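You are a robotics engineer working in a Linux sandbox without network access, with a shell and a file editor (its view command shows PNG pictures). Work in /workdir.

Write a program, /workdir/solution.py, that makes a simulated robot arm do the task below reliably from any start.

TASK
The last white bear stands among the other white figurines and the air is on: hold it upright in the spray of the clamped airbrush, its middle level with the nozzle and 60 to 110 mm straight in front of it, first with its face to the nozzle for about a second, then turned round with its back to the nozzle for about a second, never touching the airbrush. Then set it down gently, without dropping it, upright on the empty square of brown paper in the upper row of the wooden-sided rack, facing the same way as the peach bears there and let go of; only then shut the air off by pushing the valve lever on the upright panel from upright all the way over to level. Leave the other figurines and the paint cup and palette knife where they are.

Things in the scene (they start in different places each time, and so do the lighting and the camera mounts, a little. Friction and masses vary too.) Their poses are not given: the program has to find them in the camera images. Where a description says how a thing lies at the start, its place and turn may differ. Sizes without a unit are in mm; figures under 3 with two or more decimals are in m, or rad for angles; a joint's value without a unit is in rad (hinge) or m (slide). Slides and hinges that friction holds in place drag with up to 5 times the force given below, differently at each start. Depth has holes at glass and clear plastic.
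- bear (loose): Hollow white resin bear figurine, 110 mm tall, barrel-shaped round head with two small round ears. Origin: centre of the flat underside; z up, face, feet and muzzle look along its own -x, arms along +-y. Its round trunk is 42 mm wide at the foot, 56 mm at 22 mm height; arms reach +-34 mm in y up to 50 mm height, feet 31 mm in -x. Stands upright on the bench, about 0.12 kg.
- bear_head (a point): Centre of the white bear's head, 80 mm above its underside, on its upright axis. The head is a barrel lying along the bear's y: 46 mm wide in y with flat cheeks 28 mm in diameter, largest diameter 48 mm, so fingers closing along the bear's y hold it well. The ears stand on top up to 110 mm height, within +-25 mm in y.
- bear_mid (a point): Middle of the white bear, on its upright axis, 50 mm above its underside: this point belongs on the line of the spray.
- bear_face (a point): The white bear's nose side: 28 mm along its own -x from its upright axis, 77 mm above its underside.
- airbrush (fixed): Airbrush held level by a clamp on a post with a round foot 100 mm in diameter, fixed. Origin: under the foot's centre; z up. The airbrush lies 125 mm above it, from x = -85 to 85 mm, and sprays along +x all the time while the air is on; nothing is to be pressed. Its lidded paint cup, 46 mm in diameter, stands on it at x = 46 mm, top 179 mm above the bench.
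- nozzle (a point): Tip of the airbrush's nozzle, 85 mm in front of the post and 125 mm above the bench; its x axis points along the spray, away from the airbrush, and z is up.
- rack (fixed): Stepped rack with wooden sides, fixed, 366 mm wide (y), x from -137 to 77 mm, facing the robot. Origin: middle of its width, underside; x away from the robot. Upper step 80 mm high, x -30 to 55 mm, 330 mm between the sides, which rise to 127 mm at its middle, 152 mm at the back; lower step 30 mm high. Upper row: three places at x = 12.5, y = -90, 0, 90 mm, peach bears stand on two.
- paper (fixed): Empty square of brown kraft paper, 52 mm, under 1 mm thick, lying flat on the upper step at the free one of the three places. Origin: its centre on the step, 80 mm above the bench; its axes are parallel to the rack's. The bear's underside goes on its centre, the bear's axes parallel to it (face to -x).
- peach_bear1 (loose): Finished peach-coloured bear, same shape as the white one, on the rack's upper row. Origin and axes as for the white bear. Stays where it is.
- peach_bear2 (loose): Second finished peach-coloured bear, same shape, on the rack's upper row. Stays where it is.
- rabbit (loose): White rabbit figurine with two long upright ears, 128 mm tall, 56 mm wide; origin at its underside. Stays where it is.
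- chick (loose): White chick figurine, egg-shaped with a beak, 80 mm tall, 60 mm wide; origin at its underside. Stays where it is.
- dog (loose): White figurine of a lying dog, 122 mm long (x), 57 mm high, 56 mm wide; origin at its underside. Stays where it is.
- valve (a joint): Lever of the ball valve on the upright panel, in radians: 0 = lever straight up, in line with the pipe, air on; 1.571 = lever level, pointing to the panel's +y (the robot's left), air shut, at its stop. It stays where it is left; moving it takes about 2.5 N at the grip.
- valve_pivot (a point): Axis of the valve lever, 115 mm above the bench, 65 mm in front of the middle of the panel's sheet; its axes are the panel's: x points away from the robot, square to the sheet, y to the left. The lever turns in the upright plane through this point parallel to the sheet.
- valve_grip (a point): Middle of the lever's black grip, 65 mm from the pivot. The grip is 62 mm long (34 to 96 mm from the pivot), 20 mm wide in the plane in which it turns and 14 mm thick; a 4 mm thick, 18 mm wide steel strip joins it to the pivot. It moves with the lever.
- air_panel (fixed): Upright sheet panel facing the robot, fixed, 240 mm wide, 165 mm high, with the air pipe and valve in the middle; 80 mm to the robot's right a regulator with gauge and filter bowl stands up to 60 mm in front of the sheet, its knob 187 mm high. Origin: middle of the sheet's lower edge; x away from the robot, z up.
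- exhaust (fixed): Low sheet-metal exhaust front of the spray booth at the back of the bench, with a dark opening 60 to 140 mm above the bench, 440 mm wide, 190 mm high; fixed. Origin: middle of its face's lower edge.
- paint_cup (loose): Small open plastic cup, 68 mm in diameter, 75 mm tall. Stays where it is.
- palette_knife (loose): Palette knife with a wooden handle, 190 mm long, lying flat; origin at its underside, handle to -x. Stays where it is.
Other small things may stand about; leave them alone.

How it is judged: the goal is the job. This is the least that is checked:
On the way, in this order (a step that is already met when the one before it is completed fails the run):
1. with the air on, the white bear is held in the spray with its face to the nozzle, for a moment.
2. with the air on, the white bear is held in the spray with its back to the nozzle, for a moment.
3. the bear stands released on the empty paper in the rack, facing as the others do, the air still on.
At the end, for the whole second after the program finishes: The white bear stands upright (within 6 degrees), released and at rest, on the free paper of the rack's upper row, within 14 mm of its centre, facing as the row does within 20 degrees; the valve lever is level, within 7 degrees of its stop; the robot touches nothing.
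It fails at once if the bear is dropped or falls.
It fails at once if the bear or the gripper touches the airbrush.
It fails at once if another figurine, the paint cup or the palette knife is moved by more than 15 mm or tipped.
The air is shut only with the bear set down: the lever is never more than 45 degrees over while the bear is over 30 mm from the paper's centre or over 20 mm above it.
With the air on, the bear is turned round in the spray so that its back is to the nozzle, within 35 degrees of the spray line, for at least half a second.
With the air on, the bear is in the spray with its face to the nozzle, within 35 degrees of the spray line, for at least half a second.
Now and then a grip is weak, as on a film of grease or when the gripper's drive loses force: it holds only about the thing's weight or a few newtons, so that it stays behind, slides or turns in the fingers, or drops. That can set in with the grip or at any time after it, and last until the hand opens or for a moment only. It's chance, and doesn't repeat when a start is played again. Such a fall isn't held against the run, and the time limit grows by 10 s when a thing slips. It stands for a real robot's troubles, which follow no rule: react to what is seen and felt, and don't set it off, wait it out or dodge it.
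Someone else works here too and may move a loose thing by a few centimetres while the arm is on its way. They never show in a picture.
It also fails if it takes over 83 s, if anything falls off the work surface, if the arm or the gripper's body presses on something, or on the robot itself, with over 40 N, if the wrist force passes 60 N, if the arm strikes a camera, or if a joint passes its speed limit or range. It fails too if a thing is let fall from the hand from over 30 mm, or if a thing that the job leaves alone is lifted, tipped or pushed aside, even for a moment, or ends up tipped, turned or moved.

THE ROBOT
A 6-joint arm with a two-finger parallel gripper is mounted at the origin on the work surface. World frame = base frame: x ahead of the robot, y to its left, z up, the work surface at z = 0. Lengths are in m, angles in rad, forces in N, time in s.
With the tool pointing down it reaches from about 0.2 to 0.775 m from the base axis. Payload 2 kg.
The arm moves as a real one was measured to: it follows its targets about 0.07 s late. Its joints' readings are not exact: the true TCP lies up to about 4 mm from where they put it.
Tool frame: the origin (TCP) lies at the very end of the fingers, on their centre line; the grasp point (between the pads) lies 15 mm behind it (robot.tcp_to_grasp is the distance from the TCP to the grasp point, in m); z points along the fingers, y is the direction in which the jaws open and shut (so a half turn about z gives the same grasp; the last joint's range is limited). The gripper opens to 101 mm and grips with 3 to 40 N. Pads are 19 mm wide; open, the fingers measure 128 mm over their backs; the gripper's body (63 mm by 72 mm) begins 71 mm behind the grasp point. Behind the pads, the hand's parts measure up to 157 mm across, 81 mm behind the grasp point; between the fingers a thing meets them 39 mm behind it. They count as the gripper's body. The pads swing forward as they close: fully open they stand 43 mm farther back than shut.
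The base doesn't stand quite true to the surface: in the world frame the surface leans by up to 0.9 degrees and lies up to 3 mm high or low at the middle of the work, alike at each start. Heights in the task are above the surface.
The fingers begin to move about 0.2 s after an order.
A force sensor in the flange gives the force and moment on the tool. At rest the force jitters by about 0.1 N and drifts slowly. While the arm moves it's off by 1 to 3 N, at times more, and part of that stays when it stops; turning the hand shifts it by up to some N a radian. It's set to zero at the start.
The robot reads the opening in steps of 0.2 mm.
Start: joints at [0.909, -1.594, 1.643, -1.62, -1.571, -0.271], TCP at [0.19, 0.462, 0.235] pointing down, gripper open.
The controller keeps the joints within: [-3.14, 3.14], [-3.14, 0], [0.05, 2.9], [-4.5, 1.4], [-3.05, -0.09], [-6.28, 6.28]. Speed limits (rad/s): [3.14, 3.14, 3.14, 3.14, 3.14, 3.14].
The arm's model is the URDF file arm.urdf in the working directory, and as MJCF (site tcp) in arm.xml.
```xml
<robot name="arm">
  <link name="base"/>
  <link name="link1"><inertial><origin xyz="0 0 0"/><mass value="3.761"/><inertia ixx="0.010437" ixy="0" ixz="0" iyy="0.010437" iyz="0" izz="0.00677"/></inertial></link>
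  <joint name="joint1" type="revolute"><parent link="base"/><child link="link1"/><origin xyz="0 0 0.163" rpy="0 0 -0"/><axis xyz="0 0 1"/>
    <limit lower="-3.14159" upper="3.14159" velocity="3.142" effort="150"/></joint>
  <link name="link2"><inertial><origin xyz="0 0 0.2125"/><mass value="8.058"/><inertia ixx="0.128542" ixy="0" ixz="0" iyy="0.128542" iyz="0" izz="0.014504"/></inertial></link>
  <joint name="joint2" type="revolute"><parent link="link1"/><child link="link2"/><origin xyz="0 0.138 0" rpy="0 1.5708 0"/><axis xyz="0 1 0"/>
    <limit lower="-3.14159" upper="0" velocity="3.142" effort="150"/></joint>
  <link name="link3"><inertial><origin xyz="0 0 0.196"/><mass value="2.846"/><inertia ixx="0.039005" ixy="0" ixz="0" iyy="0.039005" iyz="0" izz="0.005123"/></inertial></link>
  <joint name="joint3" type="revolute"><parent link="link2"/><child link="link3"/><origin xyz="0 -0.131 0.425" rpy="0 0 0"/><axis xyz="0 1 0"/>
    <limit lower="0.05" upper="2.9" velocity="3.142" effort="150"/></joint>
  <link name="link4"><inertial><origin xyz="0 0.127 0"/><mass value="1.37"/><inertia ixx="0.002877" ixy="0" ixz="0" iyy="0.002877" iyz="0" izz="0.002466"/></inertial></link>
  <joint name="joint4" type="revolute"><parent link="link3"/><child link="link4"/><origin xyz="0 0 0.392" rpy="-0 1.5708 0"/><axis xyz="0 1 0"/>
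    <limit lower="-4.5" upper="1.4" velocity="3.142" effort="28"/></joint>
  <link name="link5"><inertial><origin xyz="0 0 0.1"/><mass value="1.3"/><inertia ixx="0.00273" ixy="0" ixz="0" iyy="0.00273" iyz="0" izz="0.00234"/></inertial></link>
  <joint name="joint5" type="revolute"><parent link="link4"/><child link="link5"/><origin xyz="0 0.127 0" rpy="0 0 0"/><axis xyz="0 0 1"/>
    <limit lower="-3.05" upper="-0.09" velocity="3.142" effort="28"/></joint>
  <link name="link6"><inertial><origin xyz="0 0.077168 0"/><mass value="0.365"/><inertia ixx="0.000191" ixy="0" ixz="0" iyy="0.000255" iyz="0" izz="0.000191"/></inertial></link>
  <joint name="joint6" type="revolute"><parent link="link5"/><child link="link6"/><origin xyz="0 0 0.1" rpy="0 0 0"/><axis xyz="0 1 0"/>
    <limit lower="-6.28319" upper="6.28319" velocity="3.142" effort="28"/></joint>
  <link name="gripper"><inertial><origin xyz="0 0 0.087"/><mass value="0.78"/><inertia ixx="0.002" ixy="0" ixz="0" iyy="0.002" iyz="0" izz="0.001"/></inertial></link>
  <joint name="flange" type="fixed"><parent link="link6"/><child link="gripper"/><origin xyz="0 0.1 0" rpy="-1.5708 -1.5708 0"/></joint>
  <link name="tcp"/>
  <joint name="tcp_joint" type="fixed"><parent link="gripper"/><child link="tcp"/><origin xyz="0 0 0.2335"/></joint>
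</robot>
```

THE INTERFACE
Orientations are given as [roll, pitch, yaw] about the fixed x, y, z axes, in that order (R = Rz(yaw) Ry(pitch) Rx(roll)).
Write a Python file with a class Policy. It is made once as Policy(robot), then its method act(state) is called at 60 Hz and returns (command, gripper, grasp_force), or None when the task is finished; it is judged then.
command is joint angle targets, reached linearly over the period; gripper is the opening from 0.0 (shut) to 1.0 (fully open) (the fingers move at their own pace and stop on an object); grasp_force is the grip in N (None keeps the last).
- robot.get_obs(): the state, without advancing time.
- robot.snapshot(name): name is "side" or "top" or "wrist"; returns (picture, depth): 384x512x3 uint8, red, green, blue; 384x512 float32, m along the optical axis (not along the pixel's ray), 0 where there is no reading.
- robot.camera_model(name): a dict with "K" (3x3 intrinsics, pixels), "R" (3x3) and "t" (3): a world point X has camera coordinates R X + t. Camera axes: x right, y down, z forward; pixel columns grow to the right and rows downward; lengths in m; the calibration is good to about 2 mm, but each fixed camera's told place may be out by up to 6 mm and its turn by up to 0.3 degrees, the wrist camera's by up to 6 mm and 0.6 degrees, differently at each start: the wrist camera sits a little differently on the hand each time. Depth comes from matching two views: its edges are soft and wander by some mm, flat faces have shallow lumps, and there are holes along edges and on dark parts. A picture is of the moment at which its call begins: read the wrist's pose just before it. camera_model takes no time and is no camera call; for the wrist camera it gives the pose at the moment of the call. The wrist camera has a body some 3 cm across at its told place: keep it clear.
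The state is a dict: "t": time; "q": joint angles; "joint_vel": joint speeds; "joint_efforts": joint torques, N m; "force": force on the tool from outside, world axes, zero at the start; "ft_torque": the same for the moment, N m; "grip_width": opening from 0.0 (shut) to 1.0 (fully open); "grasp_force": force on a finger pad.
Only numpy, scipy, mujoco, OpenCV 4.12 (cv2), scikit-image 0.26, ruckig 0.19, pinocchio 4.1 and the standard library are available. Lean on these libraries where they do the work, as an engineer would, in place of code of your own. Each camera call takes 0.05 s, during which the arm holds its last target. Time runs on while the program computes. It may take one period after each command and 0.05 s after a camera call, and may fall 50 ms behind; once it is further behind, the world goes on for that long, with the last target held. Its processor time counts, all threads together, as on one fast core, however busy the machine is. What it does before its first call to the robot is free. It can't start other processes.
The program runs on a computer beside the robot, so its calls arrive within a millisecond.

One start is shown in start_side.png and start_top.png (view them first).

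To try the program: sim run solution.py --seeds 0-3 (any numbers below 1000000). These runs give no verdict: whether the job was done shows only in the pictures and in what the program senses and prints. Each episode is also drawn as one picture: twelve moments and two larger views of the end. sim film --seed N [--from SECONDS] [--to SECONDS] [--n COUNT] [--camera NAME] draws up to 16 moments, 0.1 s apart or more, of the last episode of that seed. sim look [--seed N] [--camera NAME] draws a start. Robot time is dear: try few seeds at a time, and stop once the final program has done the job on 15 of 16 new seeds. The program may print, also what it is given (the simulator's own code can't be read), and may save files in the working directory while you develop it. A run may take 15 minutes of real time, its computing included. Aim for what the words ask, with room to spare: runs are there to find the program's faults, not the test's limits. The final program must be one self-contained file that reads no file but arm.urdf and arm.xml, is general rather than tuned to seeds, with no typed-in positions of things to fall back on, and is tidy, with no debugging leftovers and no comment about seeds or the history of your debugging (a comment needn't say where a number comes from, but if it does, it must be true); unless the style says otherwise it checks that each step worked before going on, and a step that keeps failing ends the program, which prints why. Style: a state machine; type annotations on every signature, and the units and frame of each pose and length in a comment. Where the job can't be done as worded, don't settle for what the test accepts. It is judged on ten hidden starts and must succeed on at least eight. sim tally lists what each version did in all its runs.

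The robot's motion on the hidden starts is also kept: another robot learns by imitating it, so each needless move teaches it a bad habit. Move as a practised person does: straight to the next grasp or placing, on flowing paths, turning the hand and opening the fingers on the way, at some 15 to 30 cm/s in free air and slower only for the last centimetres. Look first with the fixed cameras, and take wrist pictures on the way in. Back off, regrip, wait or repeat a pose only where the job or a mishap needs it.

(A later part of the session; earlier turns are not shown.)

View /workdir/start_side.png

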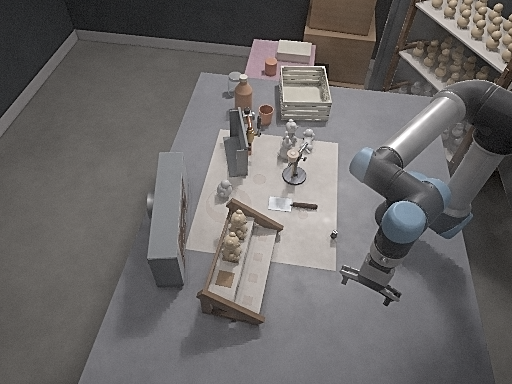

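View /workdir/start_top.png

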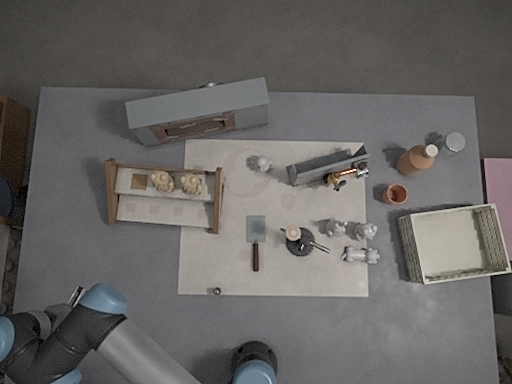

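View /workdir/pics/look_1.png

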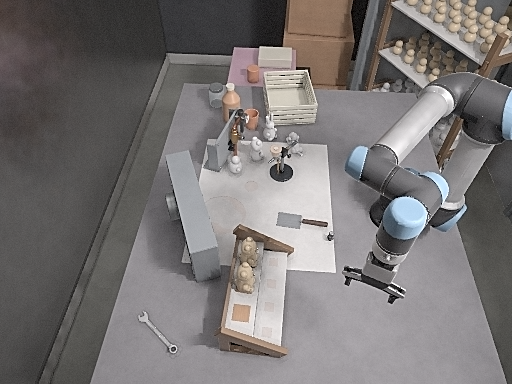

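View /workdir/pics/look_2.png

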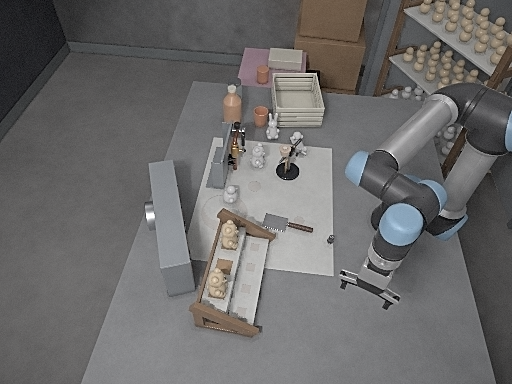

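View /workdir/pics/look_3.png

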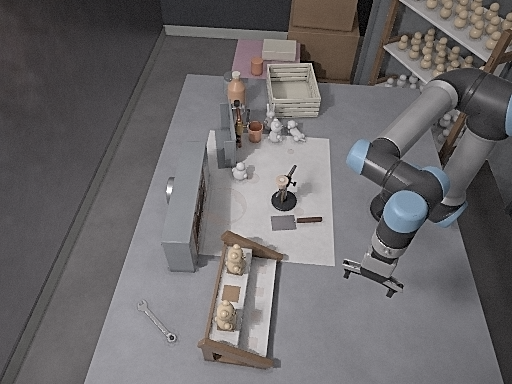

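```bash
cd /workdir; mkdir -p data dev; cat > dev/cap.py <<'E'
import numpy as np, pickle, time, os
class Policy:
    def __init__(self, robot):
        self.r=robot
    def act(self, s):
        d={'state':s,'ttg':self.r.tcp_to_grasp}
        for n in ('top','side','wrist'):
            m=self.r.camera_model(n); d[n]=(*self.r.snapshot(n),m)
        k=len([f for f in os.listdir('/workdir/data') if f.startswith('cap')])
        pickle.dump(d,open(f'/workdir/data/cap{k:02d}.pkl','wb'))
        if k==0: print(s, [d[n][2] for n in ('top','side','wrist')], dir(self.r))
        print(k)
        return None
E
time sim run dev/cap.py --seeds 0-0; ls data pics
```

```text
seed 0: ran (1.45 s)
  peaks (forces smoothed over 0.04 s; joint_speed as a share of its limit): {'wrist_N': 0.02, 'joint_speed': 0.0}
  printed:
    {'t': 0.0, 'q': array([ 0.908676, -1.593912,  1.643448, -1.620288, -1.5708  , -0.271356]), 'joint_vel': array([ 0.00049732, -0.00033579, -0.00082498, -0.00064073, -0.00090704,
           -0.00014848]), 'joint_efforts': array([-3.35973360e-02, -2.13667378e+01, -2.25284364e+01, -2.41377829e+00,
            3.80128565e-03,  1.91230280e-03]), 'force': array([0., 0., 0.]), 'ft_torque': array([-4.13250330e-05, -5.81456416e-04,  3.51729033e-04]), 'grasp_force': 0.0, 'grip_width': 0.999404761904762} [{'K': array([[372.84291514,   0.        , 259.84755047],
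           [  0.        , 372.84291514, 193.9744796 ],
           [  0.        ,   0.        ,   1.        ]]), 'R': array([[ 0.0109061 , -0.99989991,  0.00901288],
           [-0.98367562, -0.01234736, -0.17952664],
           [ 0.17961995, -0.00690781, -0.98371183]]), 't': array([-0.00879309,  0.563797  ,  1.19593001])}, {'K': array([[399.64234115,   0.        , 249.50595183],
           [  0.        , 399.64234115, 184.47400118],
           [  0.        ,   0.        ,   1.        ]]), 'R': array([[-9.94030485e-01, -1.09101936e-01,  4.03438711e-04],
           [-8.25889985e-02,  7.50043895e-01, -6.56211256e-01],
           [ 7.12913218e-02, -6.52327313e-01, -7.54577117e-01]]), 't': array([0.54800168, 0.13008788, 1.53243746])}, {'K': array([[397.43355234,   0.        , 261.2699091 ],
           [  0.        , 397.43355234, 191.3916126 ],
           [  0.        ,   0.        ,   1.        ]]), 'R': array([[ 0.92410346, -0.38214114, -0.00097754],
           [-0.34456986, -0.8343483 ,  0.43027261],
           [-0.16524047, -0.39727957, -0.90269847]]), 't': array([0.02264685, 0.36524605, 0.62702983])}] ['IKError', '__class__', '__delattr__', '__dict__', '__dir__', '__doc__', '__eq__', '__format__', '__ge__', '__getattribute__', '__getstate__', '__gt__', '__hash__', '__init__', '__init_subclass__', '__le__', '__lt__', '__module__', '__ne__', '__new__', '__reduce__', '__reduce_ex__', '__repr__', '__setattr__', '__sizeof__', '__str__', '__subclasshook__', '__weakref__', 'camera_model', 'get_obs', 'snapshot', 'tcp_to_grasp']
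    0
1 run
data:
cap00.pkl

pics:
look_1.png
look_2.png
look_3.png

real	0m19.041s
user	0m0.052s
sys	0m0.269s
```

```bash
cd /workdir; cat > dev/cap.py <<'E'
import numpy as np, pickle, time, os
class Policy:
    def __init__(self, robot):
        self.r=robot
    def act(self, s):
        d={'state':s,'ttg':self.r.tcp_to_grasp}
        for n in ('top','side','wrist'):
            m=self.r.camera_model(n); d[n]=(*self.r.snapshot(n),m)
        k='%06d'%(int(abs(d['top'][2]['t'][0])*1e9)%1000000)
        pickle.dump(d,open(f'/workdir/data/raw{k}.pkl','wb'))
        print('KEY',k)
        return None
E
time sim run dev/cap.py --seeds 1-15 > dev/cap.log; python - <<'E'
import re,os
t=open('/workdir/dev/cap.log').read()
for s,k in re.findall(r'seed (\d+):.*?KEY (\d+)',t,re.S):
    os.rename(f'/workdir/data/raw{k}.pkl',f'/workdir/data/cap{int(s):02d}.pkl')
E
ls data pics; head -8 dev/cap.log
```

```text
data:
cap00.pkl
cap01.pkl
cap02.pkl
cap03.pkl
cap04.pkl
cap05.pkl
cap06.pkl
cap07.pkl
cap08.pkl
cap09.pkl
cap10.pkl
cap11.pkl
cap12.pkl
cap13.pkl
cap14.pkl
cap15.pkl

pics:
look_1.png
look_2.png
look_3.png
seed 1: ran (1.62 s, 0.17 s of it while the program computed)
  peaks (forces smoothed over 0.04 s; joint_speed as a share of its limit): {'wrist_N': 0.02, 'joint_speed': 0.0}
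  printed:
    KEY 838966
seed 2: ran (1.59 s, 0.14 s of it while the program computed)
  peaks (forces smoothed over 0.04 s; joint_speed as a share of its limit): {'wrist_N': 0.02, 'joint_speed': 0.0}
  printed:
    KEY 457566

real	1m18.964s
user	0m0.036s
sys	0m0.012s
```

```bash
cd /workdir; cat > dev/u.py <<'E'
import numpy as np, pickle, cv2
def load(s): return pickle.load(open(f'/workdir/data/cap{s:02d}.pkl','rb'))
def cloud(v):
    rgb,d,m=v
    K=m['K'];u,w=np.meshgrid(np.arange(512),np.arange(384))
    P=np.stack([(u-K[0,2])/K[0,0]*d,(w-K[1,2])/K[1,1]*d,d],-1)
    return (P-m['t'])@m['R']
def save(n,im): cv2.imwrite('/workdir/pics/'+n,im[...,::-1])
def hm(v,zmax=.2):
    P=cloud(v); z=np.clip((P[...,2]+.01)/zmax,0,1)
    c=cv2.applyColorMap((z*255).astype(np.uint8),cv2.COLORMAP_TURBO)[...,::-1].copy(); c[v[1]==0]=0
    return c
E
cd dev; python - <<'E'
from u import *
ims=[load(s)['top'][0][60:320,70:450] for s in range(16)]
save('a.png',np.vstack([np.hstack(ims[i*4:i*4+4]) for i in range(4)]))
d=load(0)
f=lambda im:cv2.resize(im,None,fx=3,fy=3,interpolation=cv2.INTER_NEAREST)
a=np.hstack([f(d['top'][0][120:300,90:400]),f(hm(d['top'])[120:300,90:400])])
b=np.hstack([f(d['side'][0][90:330,100:410]),f(hm(d['side'])[90:330,100:410])])
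save('b.png',np.vstack([a,b]))
save('c.png',np.hstack([d['wrist'][0],hm(d['wrist'],.4)]))
for s in range(4):
  d=load(s)
  for n in ('top','side','wrist'): m=d[n][2]; print(n,-m['R'].T@m['t'],m['K'][0,0])
E
```

View /workdir/pics/a.png

View /workdir/pics/b.png

View /workdir/pics/c.png

```text
top [0.33987637 0.00643045 1.27774632] 372.8429151448027
side [0.44622471 0.96186724 1.24148629] 399.6423411514604
wrist [0.20853546 0.56250286 0.40888563] 397.4335523383341
top [0.33920744 0.02695543 1.25946412] 372.8429151448027
side [0.46269635 0.95926738 1.23730444] 399.6423411514604
wrist [0.20853752 0.56250161 0.4088851 ] 397.4335523383341
top [ 0.33702852 -0.00169191  1.26095141] 372.8429151448027
side [0.44770818 0.97024456 1.24535948] 399.6423411514604
wrist [0.20854039 0.56250239 0.40888361] 397.4335523383341
top [ 0.36598517 -0.00493407  1.29384412] 372.8429151448027
side [0.46363044 0.97231452 1.23416824] 399.6423411514604
wrist [0.2085365  0.56250232 0.40888535] 397.4335523383341
```

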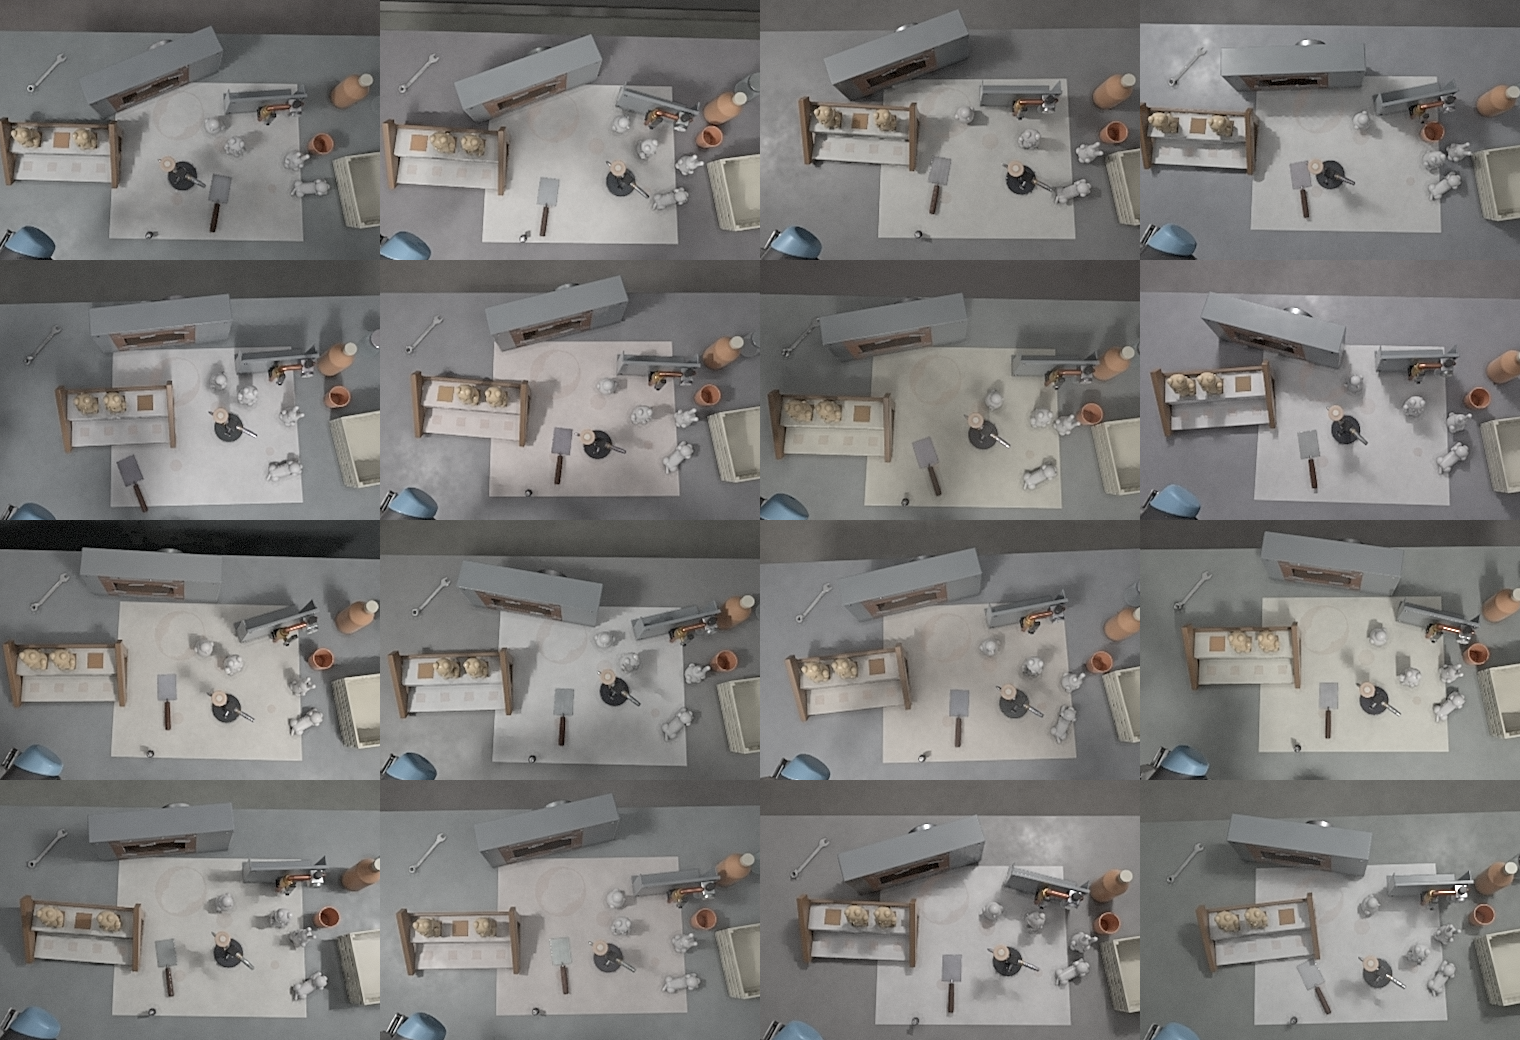

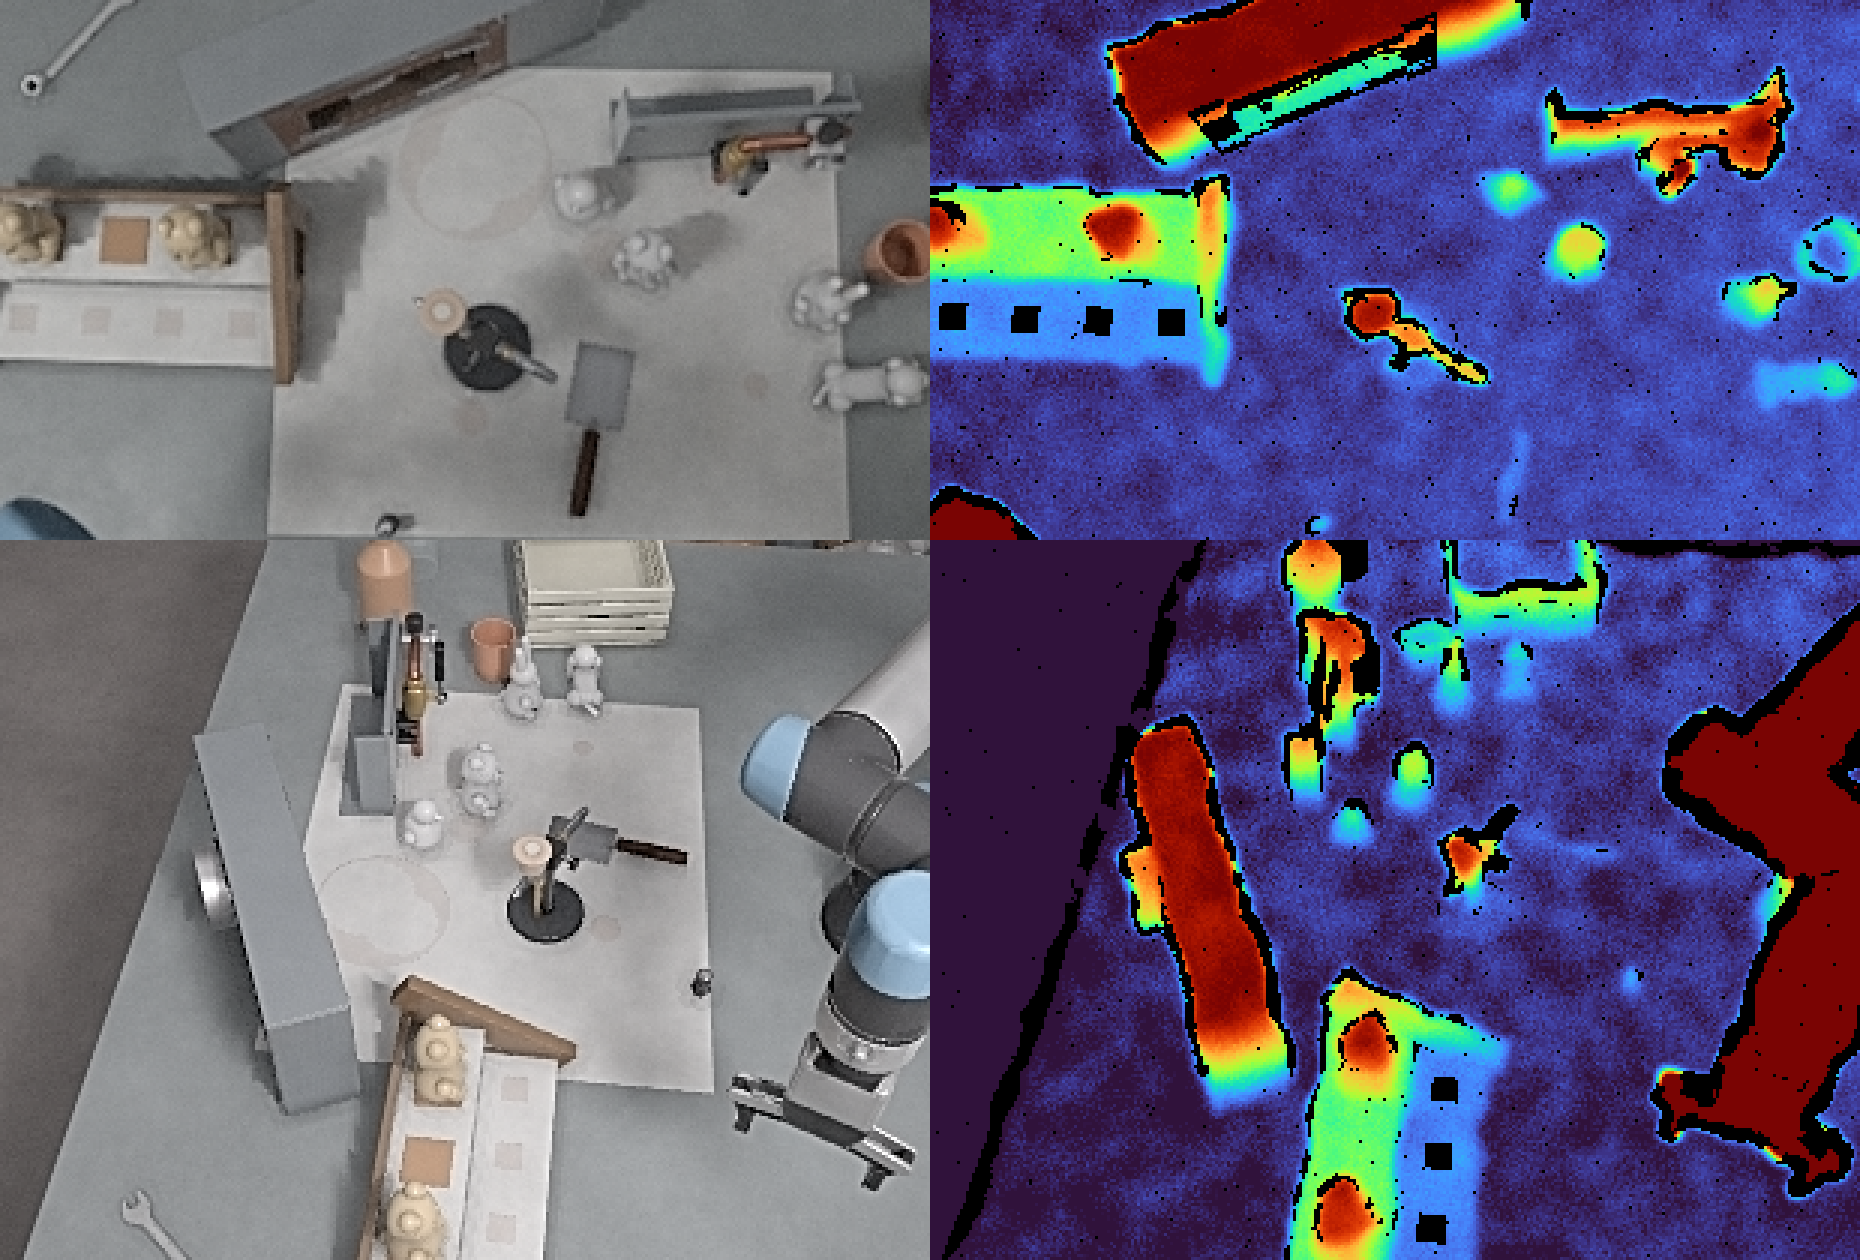

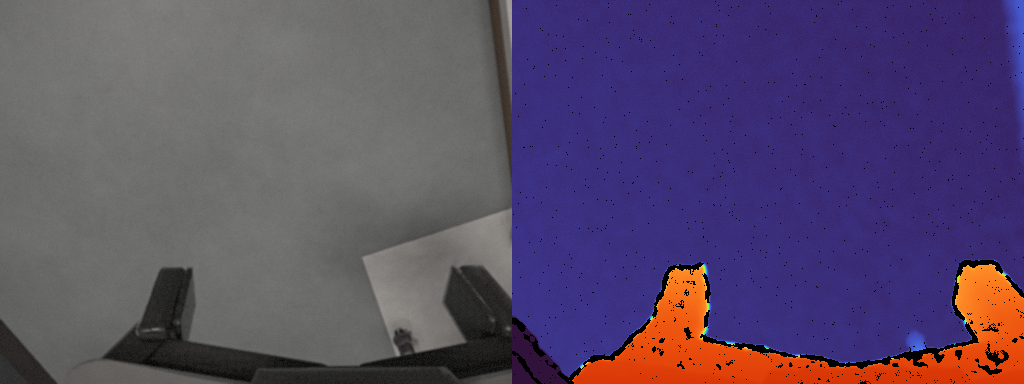

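```bash
cd /workdir/dev; cat >> u.py <<'E'
import mujoco
M=mujoco.MjModel.from_xml_path('/workdir/arm.xml');D=mujoco.MjData(M)
def fk(q):
    D.qpos[:]=q; mujoco.mj_kinematics(M,D); T=np.eye(4); T[:3,:3]=D.site_xmat[0].reshape(3,3); T[:3,3]=D.site_xpos[0]; return T
np.set_printoptions(precision=4,suppress=True,linewidth=170)
E
python - <<'E'
from u import *
d=load(0);T=fk(d['state']['q']);m=d['wrist'][2];print(T,d['ttg'])
print('cam pos',T[:3,:3].T@(-m['R'].T@m['t']-T[:3,3]));print(T[:3,:3].T@m['R'].T)
ims=[]
for s in range(16):
    d=load(s);v=d['wrist'];P=(cloud(v)-T[:3,3])@T[:3,:3]
    ok=(v[1]>0)&(v[1]<.25)
    out=[]
    for sg in (1,-1):
        k=ok&(P[...,1]*sg>0.03)&(P[...,2]>-.06)
        out+=[np.median(P[k],0),k.sum()]
    print(s,*out)
    ims.append(v[0][240:384])
save('c.png',np.clip(np.vstack([np.hstack(ims[i*3:i*3+3]) for i in range(5)])*1.8,0,255).astype(np.uint8))
ims=[]
for s in range(6):
    d=load(s);row=[]
    for n in ('top','side'):
        P=cloud(d[n])[d[n][1]>0];c=d[n][0][d[n][1]>0]
        im=np.zeros((300,600,3),np.uint8)
        o=np.argsort(P[:,2]);P=P[o]
        r=((.85-P[:,0])/.002).astype(int);cc=((.6-P[:,1])/.002).astype(int);k=(r>=0)&(r<299)&(cc>=0)&(cc<599)
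        col=cv2.applyColorMap((np.clip((P[k,2]+.01)/.22,0,1)*255).astype(np.uint8)[:,None],cv2.COLORMAP_TURBO)[:,0,::-1]
        for a in (0,1):
          for b in (0,1): im[r[k]+a,cc[k]+b]=col
        row.append(im)
    ims.append(np.hstack(row))
save('b.png',np.vstack(ims[:4]))
E
```

View /workdir/pics/b.png

View /workdir/pics/c.png

```text
[[ 0.3809  0.9246 -0.      0.1904]
 [ 0.9246 -0.3809 -0.      0.4623]
 [-0.0001 -0.     -1.      0.235 ]
 [ 0.      0.      0.      1.    ]] 0.015
cam pos [ 0.0996 -0.0215 -0.1739]
[[-0.0014 -0.9027 -0.4302]
 [ 1.     -0.0008 -0.0015]
 [ 0.001  -0.4302  0.9027]]
0 [ 0.0033  0.0536 -0.0537] 1607 [ 0.006  -0.0535 -0.0541] 919
1 [ 0.0024  0.0484 -0.0531] 1594 [ 0.0042 -0.058  -0.0533] 1000
2 [ 0.0005  0.0533 -0.0524] 1603 [ 0.0047 -0.0539 -0.0526] 1159
3 [ 0.0053  0.0528 -0.0535] 1437 [ 0.0099 -0.0543 -0.0541] 989
4 [ 0.0068  0.0518 -0.0503] 1896 [ 0.0097 -0.0541 -0.051 ] 1418
5 [ 0.0083  0.0534 -0.0507] 2121 [ 0.013  -0.0529 -0.0514] 1419
6 [ 0.005   0.054  -0.0545] 1239 [ 0.0087 -0.053  -0.055 ] 764
7 [ 0.0068  0.0499 -0.0538] 1344 [ 0.0088 -0.0563 -0.0542] 963
8 [ 0.0032  0.05   -0.0536] 1345 [ 0.0072 -0.057  -0.0525] 1118
9 [ 0.0056  0.054  -0.0538] 1434 [ 0.0094 -0.0522 -0.0538] 979
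10 [ 0.0022  0.0485 -0.0512] 1863 [ 0.0053 -0.0582 -0.0523] 1283
11 [ 0.0004  0.054  -0.0526] 1613 [ 0.004  -0.0529 -0.052 ] 1237
12 [ 0.0066  0.0513 -0.0545] 1341 [ 0.0102 -0.0553 -0.0538] 790
13 [ 0.0052  0.0547 -0.0541] 1424 [ 0.0083 -0.0519 -0.0537] 965
14 [ 0.0032  0.0535 -0.0534] 1564 [ 0.0068 -0.0536 -0.0531] 1037
15 [ 0.0064  0.0475 -0.0541] 1342 [ 0.0097 -0.0594 -0.0547] 962
```

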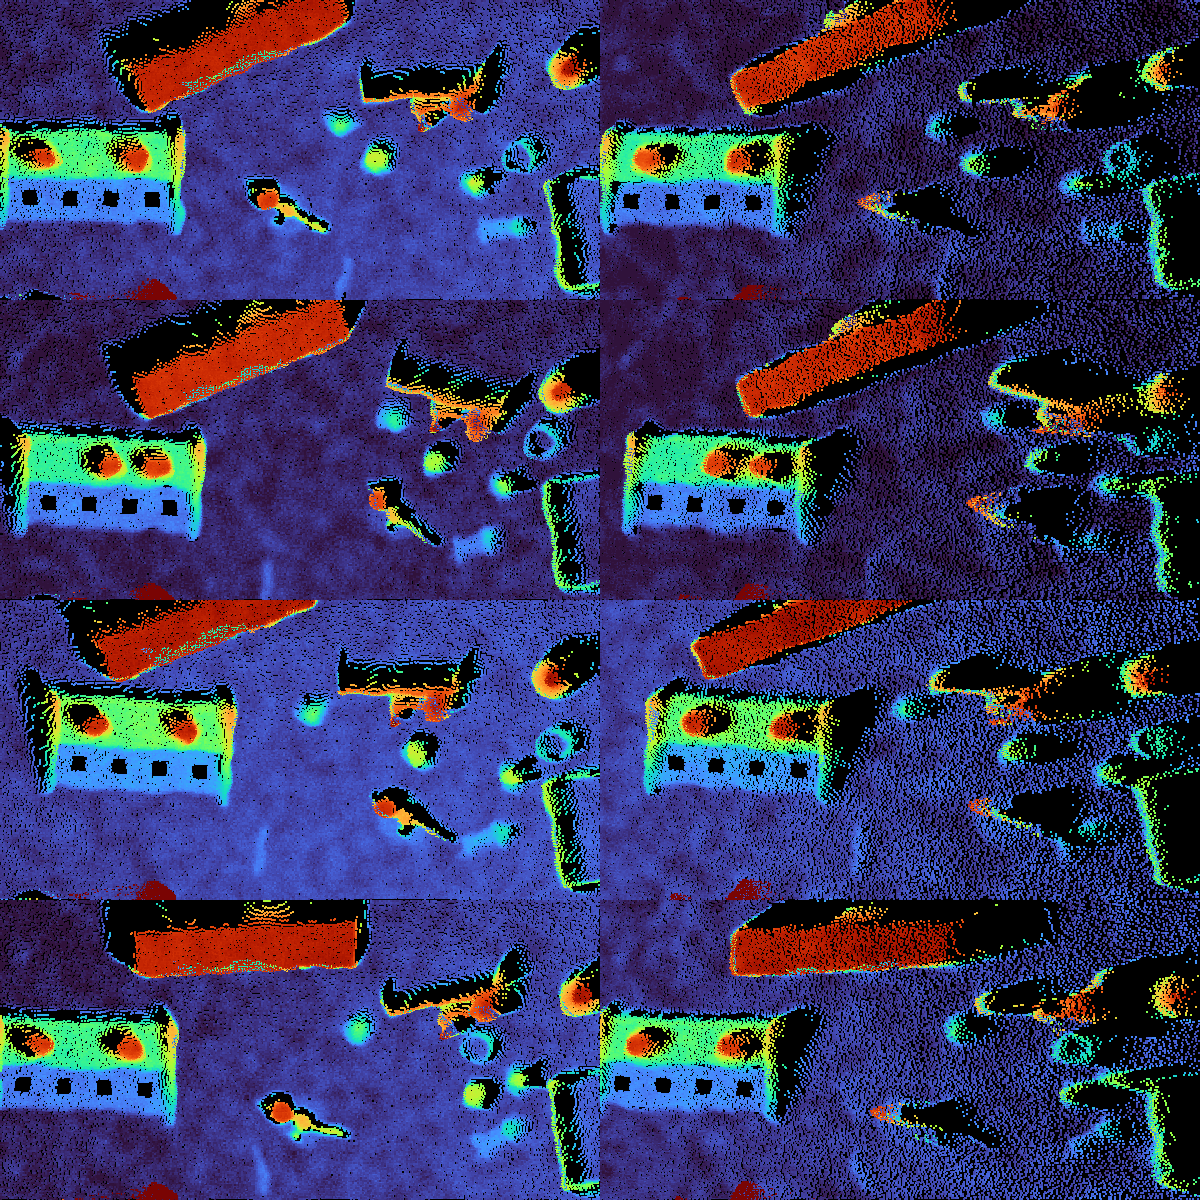

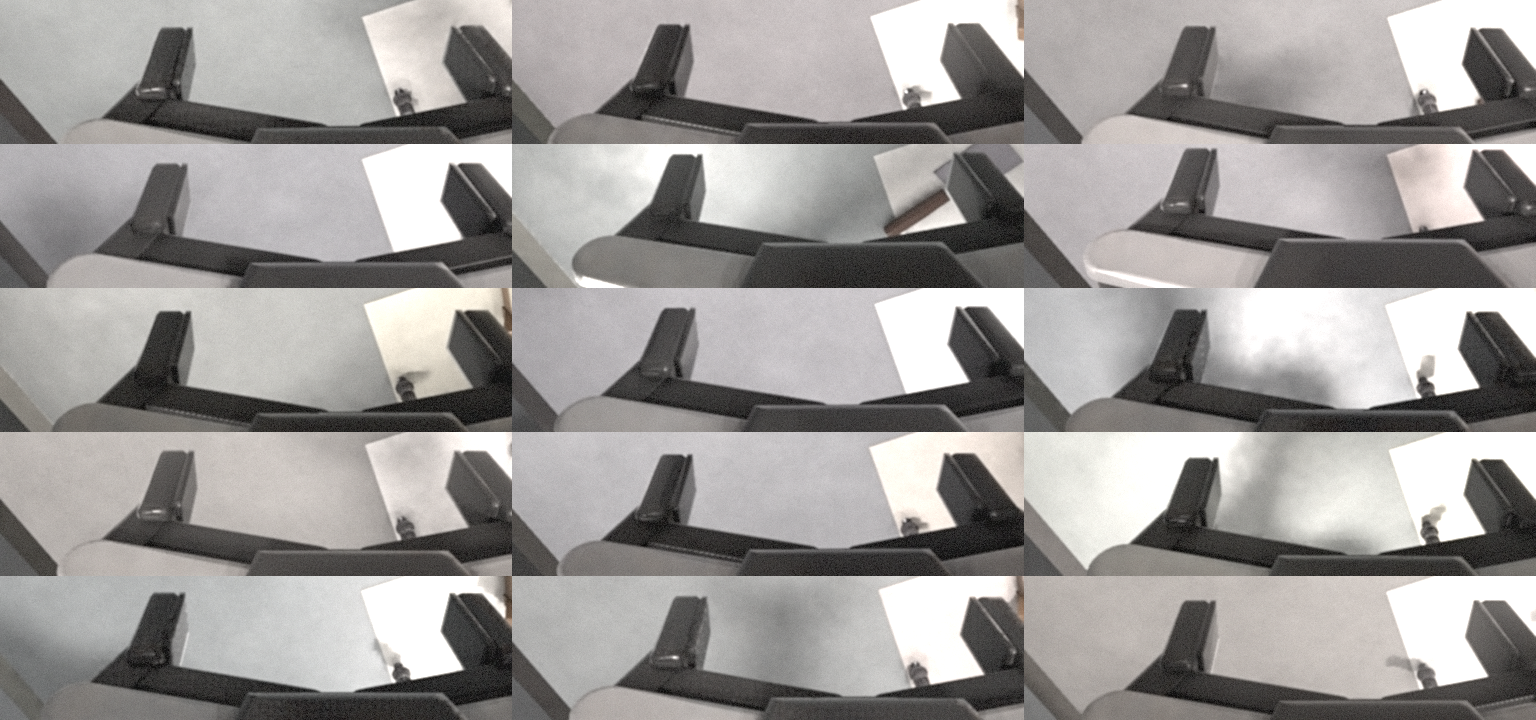

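```bash
cd /workdir; cat > dev/explore.py <<'E'
import numpy as np, pickle, mujoco
from scipy.spatial.transform import Rotation as Rot
M=mujoco.MjModel.from_xml_path('arm.xml');D=mujoco.MjData(M)
def fk(q):
    D.qpos[:]=q; mujoco.mj_kinematics(M,D); mujoco.mj_comPos(M,D); return D.site_xpos[0].copy(),D.site_xmat[0].reshape(3,3).copy()
def ik(p,q):
    R=Rot.from_euler('xyz',[np.pi,0,p[3]]).as_matrix();J=np.zeros((6,6))
    for i in range(4):
        x,r=fk(q); mujoco.mj_jacSite(M,D,J[:3],J[3:],0)
        q=q+np.linalg.solve(J,np.r_[p[:3]-x,Rot.from_matrix(R@r.T).as_rotvec()])
    return q
class Policy:
    def __init__(s,r): s.r=r; s.g=s.run(); s.grip=1.; s.shots=[]; s.log=[]
    def act(s,st):
        s.st=st
        try: next(s.g)
        except StopIteration:
            pickle.dump((s.shots,s.log),open('/workdir/data/explore.pkl','wb')); return None
        s.q=ik(s.p,s.q); s.log.append((st,s.q,s.grip)); return s.q,s.grip,25.
    def go(s,p,T,snap=False):
        a=s.p.copy();n=int(T*60)
        for i in range(1,n+1):
            u=i/n; s.p=a+(np.array(p)-a)*u**3*(10-15*u+6*u*u); yield
            if snap and i==n//2: s.snap('moving')
    def snap(s,tag):
        st=s.r.get_obs();m=s.r.camera_model('wrist'); s.shots.append((tag,st,(*s.r.snapshot('wrist'),m)))
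    def wait(s,T):
        for i in range(int(T*60)): yield
    def run(s):
        s.q=s.st['q'].copy();x,R=fk(s.q);s.p=np.r_[x,np.arctan2(R[1,0],R[0,0])]
        def at(p,T,tag,snap=False):
            yield from s.go(p,T,snap); yield from s.wait(.2); s.snap(tag)
        yield from at([.5,.42,.27,3.14],2,'paper')
        yield from at([.45,.08,.27,3.14],1.6,'airbrush',True)
        yield from at([.58,-.25,.27,3.14],1.6,'valve')
        yield from at([.535,-.152,.23,3.14],1,'bear_hi')
        for k in range(8):
            yield from at([.535,-.152,.15,3.14-k*np.pi/4],.8,'bear')
        yield from s.go([.535,-.152,.27,-1.57],1)
        for g in (.7,.46,.2,0):
            s.grip=g; yield from s.wait(.9); s.snap('grip')
E
sim run dev/explore.py --seeds 0; cd dev; python - <<'E'
from u import *
S,L=pickle.load(open('../data/explore.pkl','rb'))
print([s[0] for s in S])
ims=[np.clip(s[2][0]*1.3,0,255).astype(np.uint8) for s in S]
save('a.png',np.vstack([np.hstack([ims[i] for i in (0,1,2,3)]),np.hstack([hm(S[i][2],.25) for i in (0,1,2,3)]),np.hstack(ims[13:17])]))
c=lambda im:cv2.resize(im[60:300,180:420],None,fx=2,fy=2,interpolation=cv2.INTER_CUBIC)
save('b.png',np.vstack([np.hstack([c(i) for i in ims[5:9]]),np.hstack([c(i) for i in ims[9:13]]),np.hstack([c(hm(S[i][2],.13)) for i in range(5,9)])]))
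E
```

View /workdir/pics/a.png

View /workdir/pics/b.png

```text
seed 0: ran (22.07 s, 0.32 s of it while the program computed)
  peaks (forces smoothed over 0.04 s; joint_speed as a share of its limit): {'wrist_N': 4.25, 'joint_speed': 0.7}
seed 0 drawn, picture: /workdir/pics/film_17_0.png
1 run
['paper', 'moving', 'airbrush', 'valve', 'bear_hi', 'bear', 'bear', 'bear', 'bear', 'bear', 'bear', 'bear', 'bear', 'grip', 'grip', 'grip', 'grip']
```

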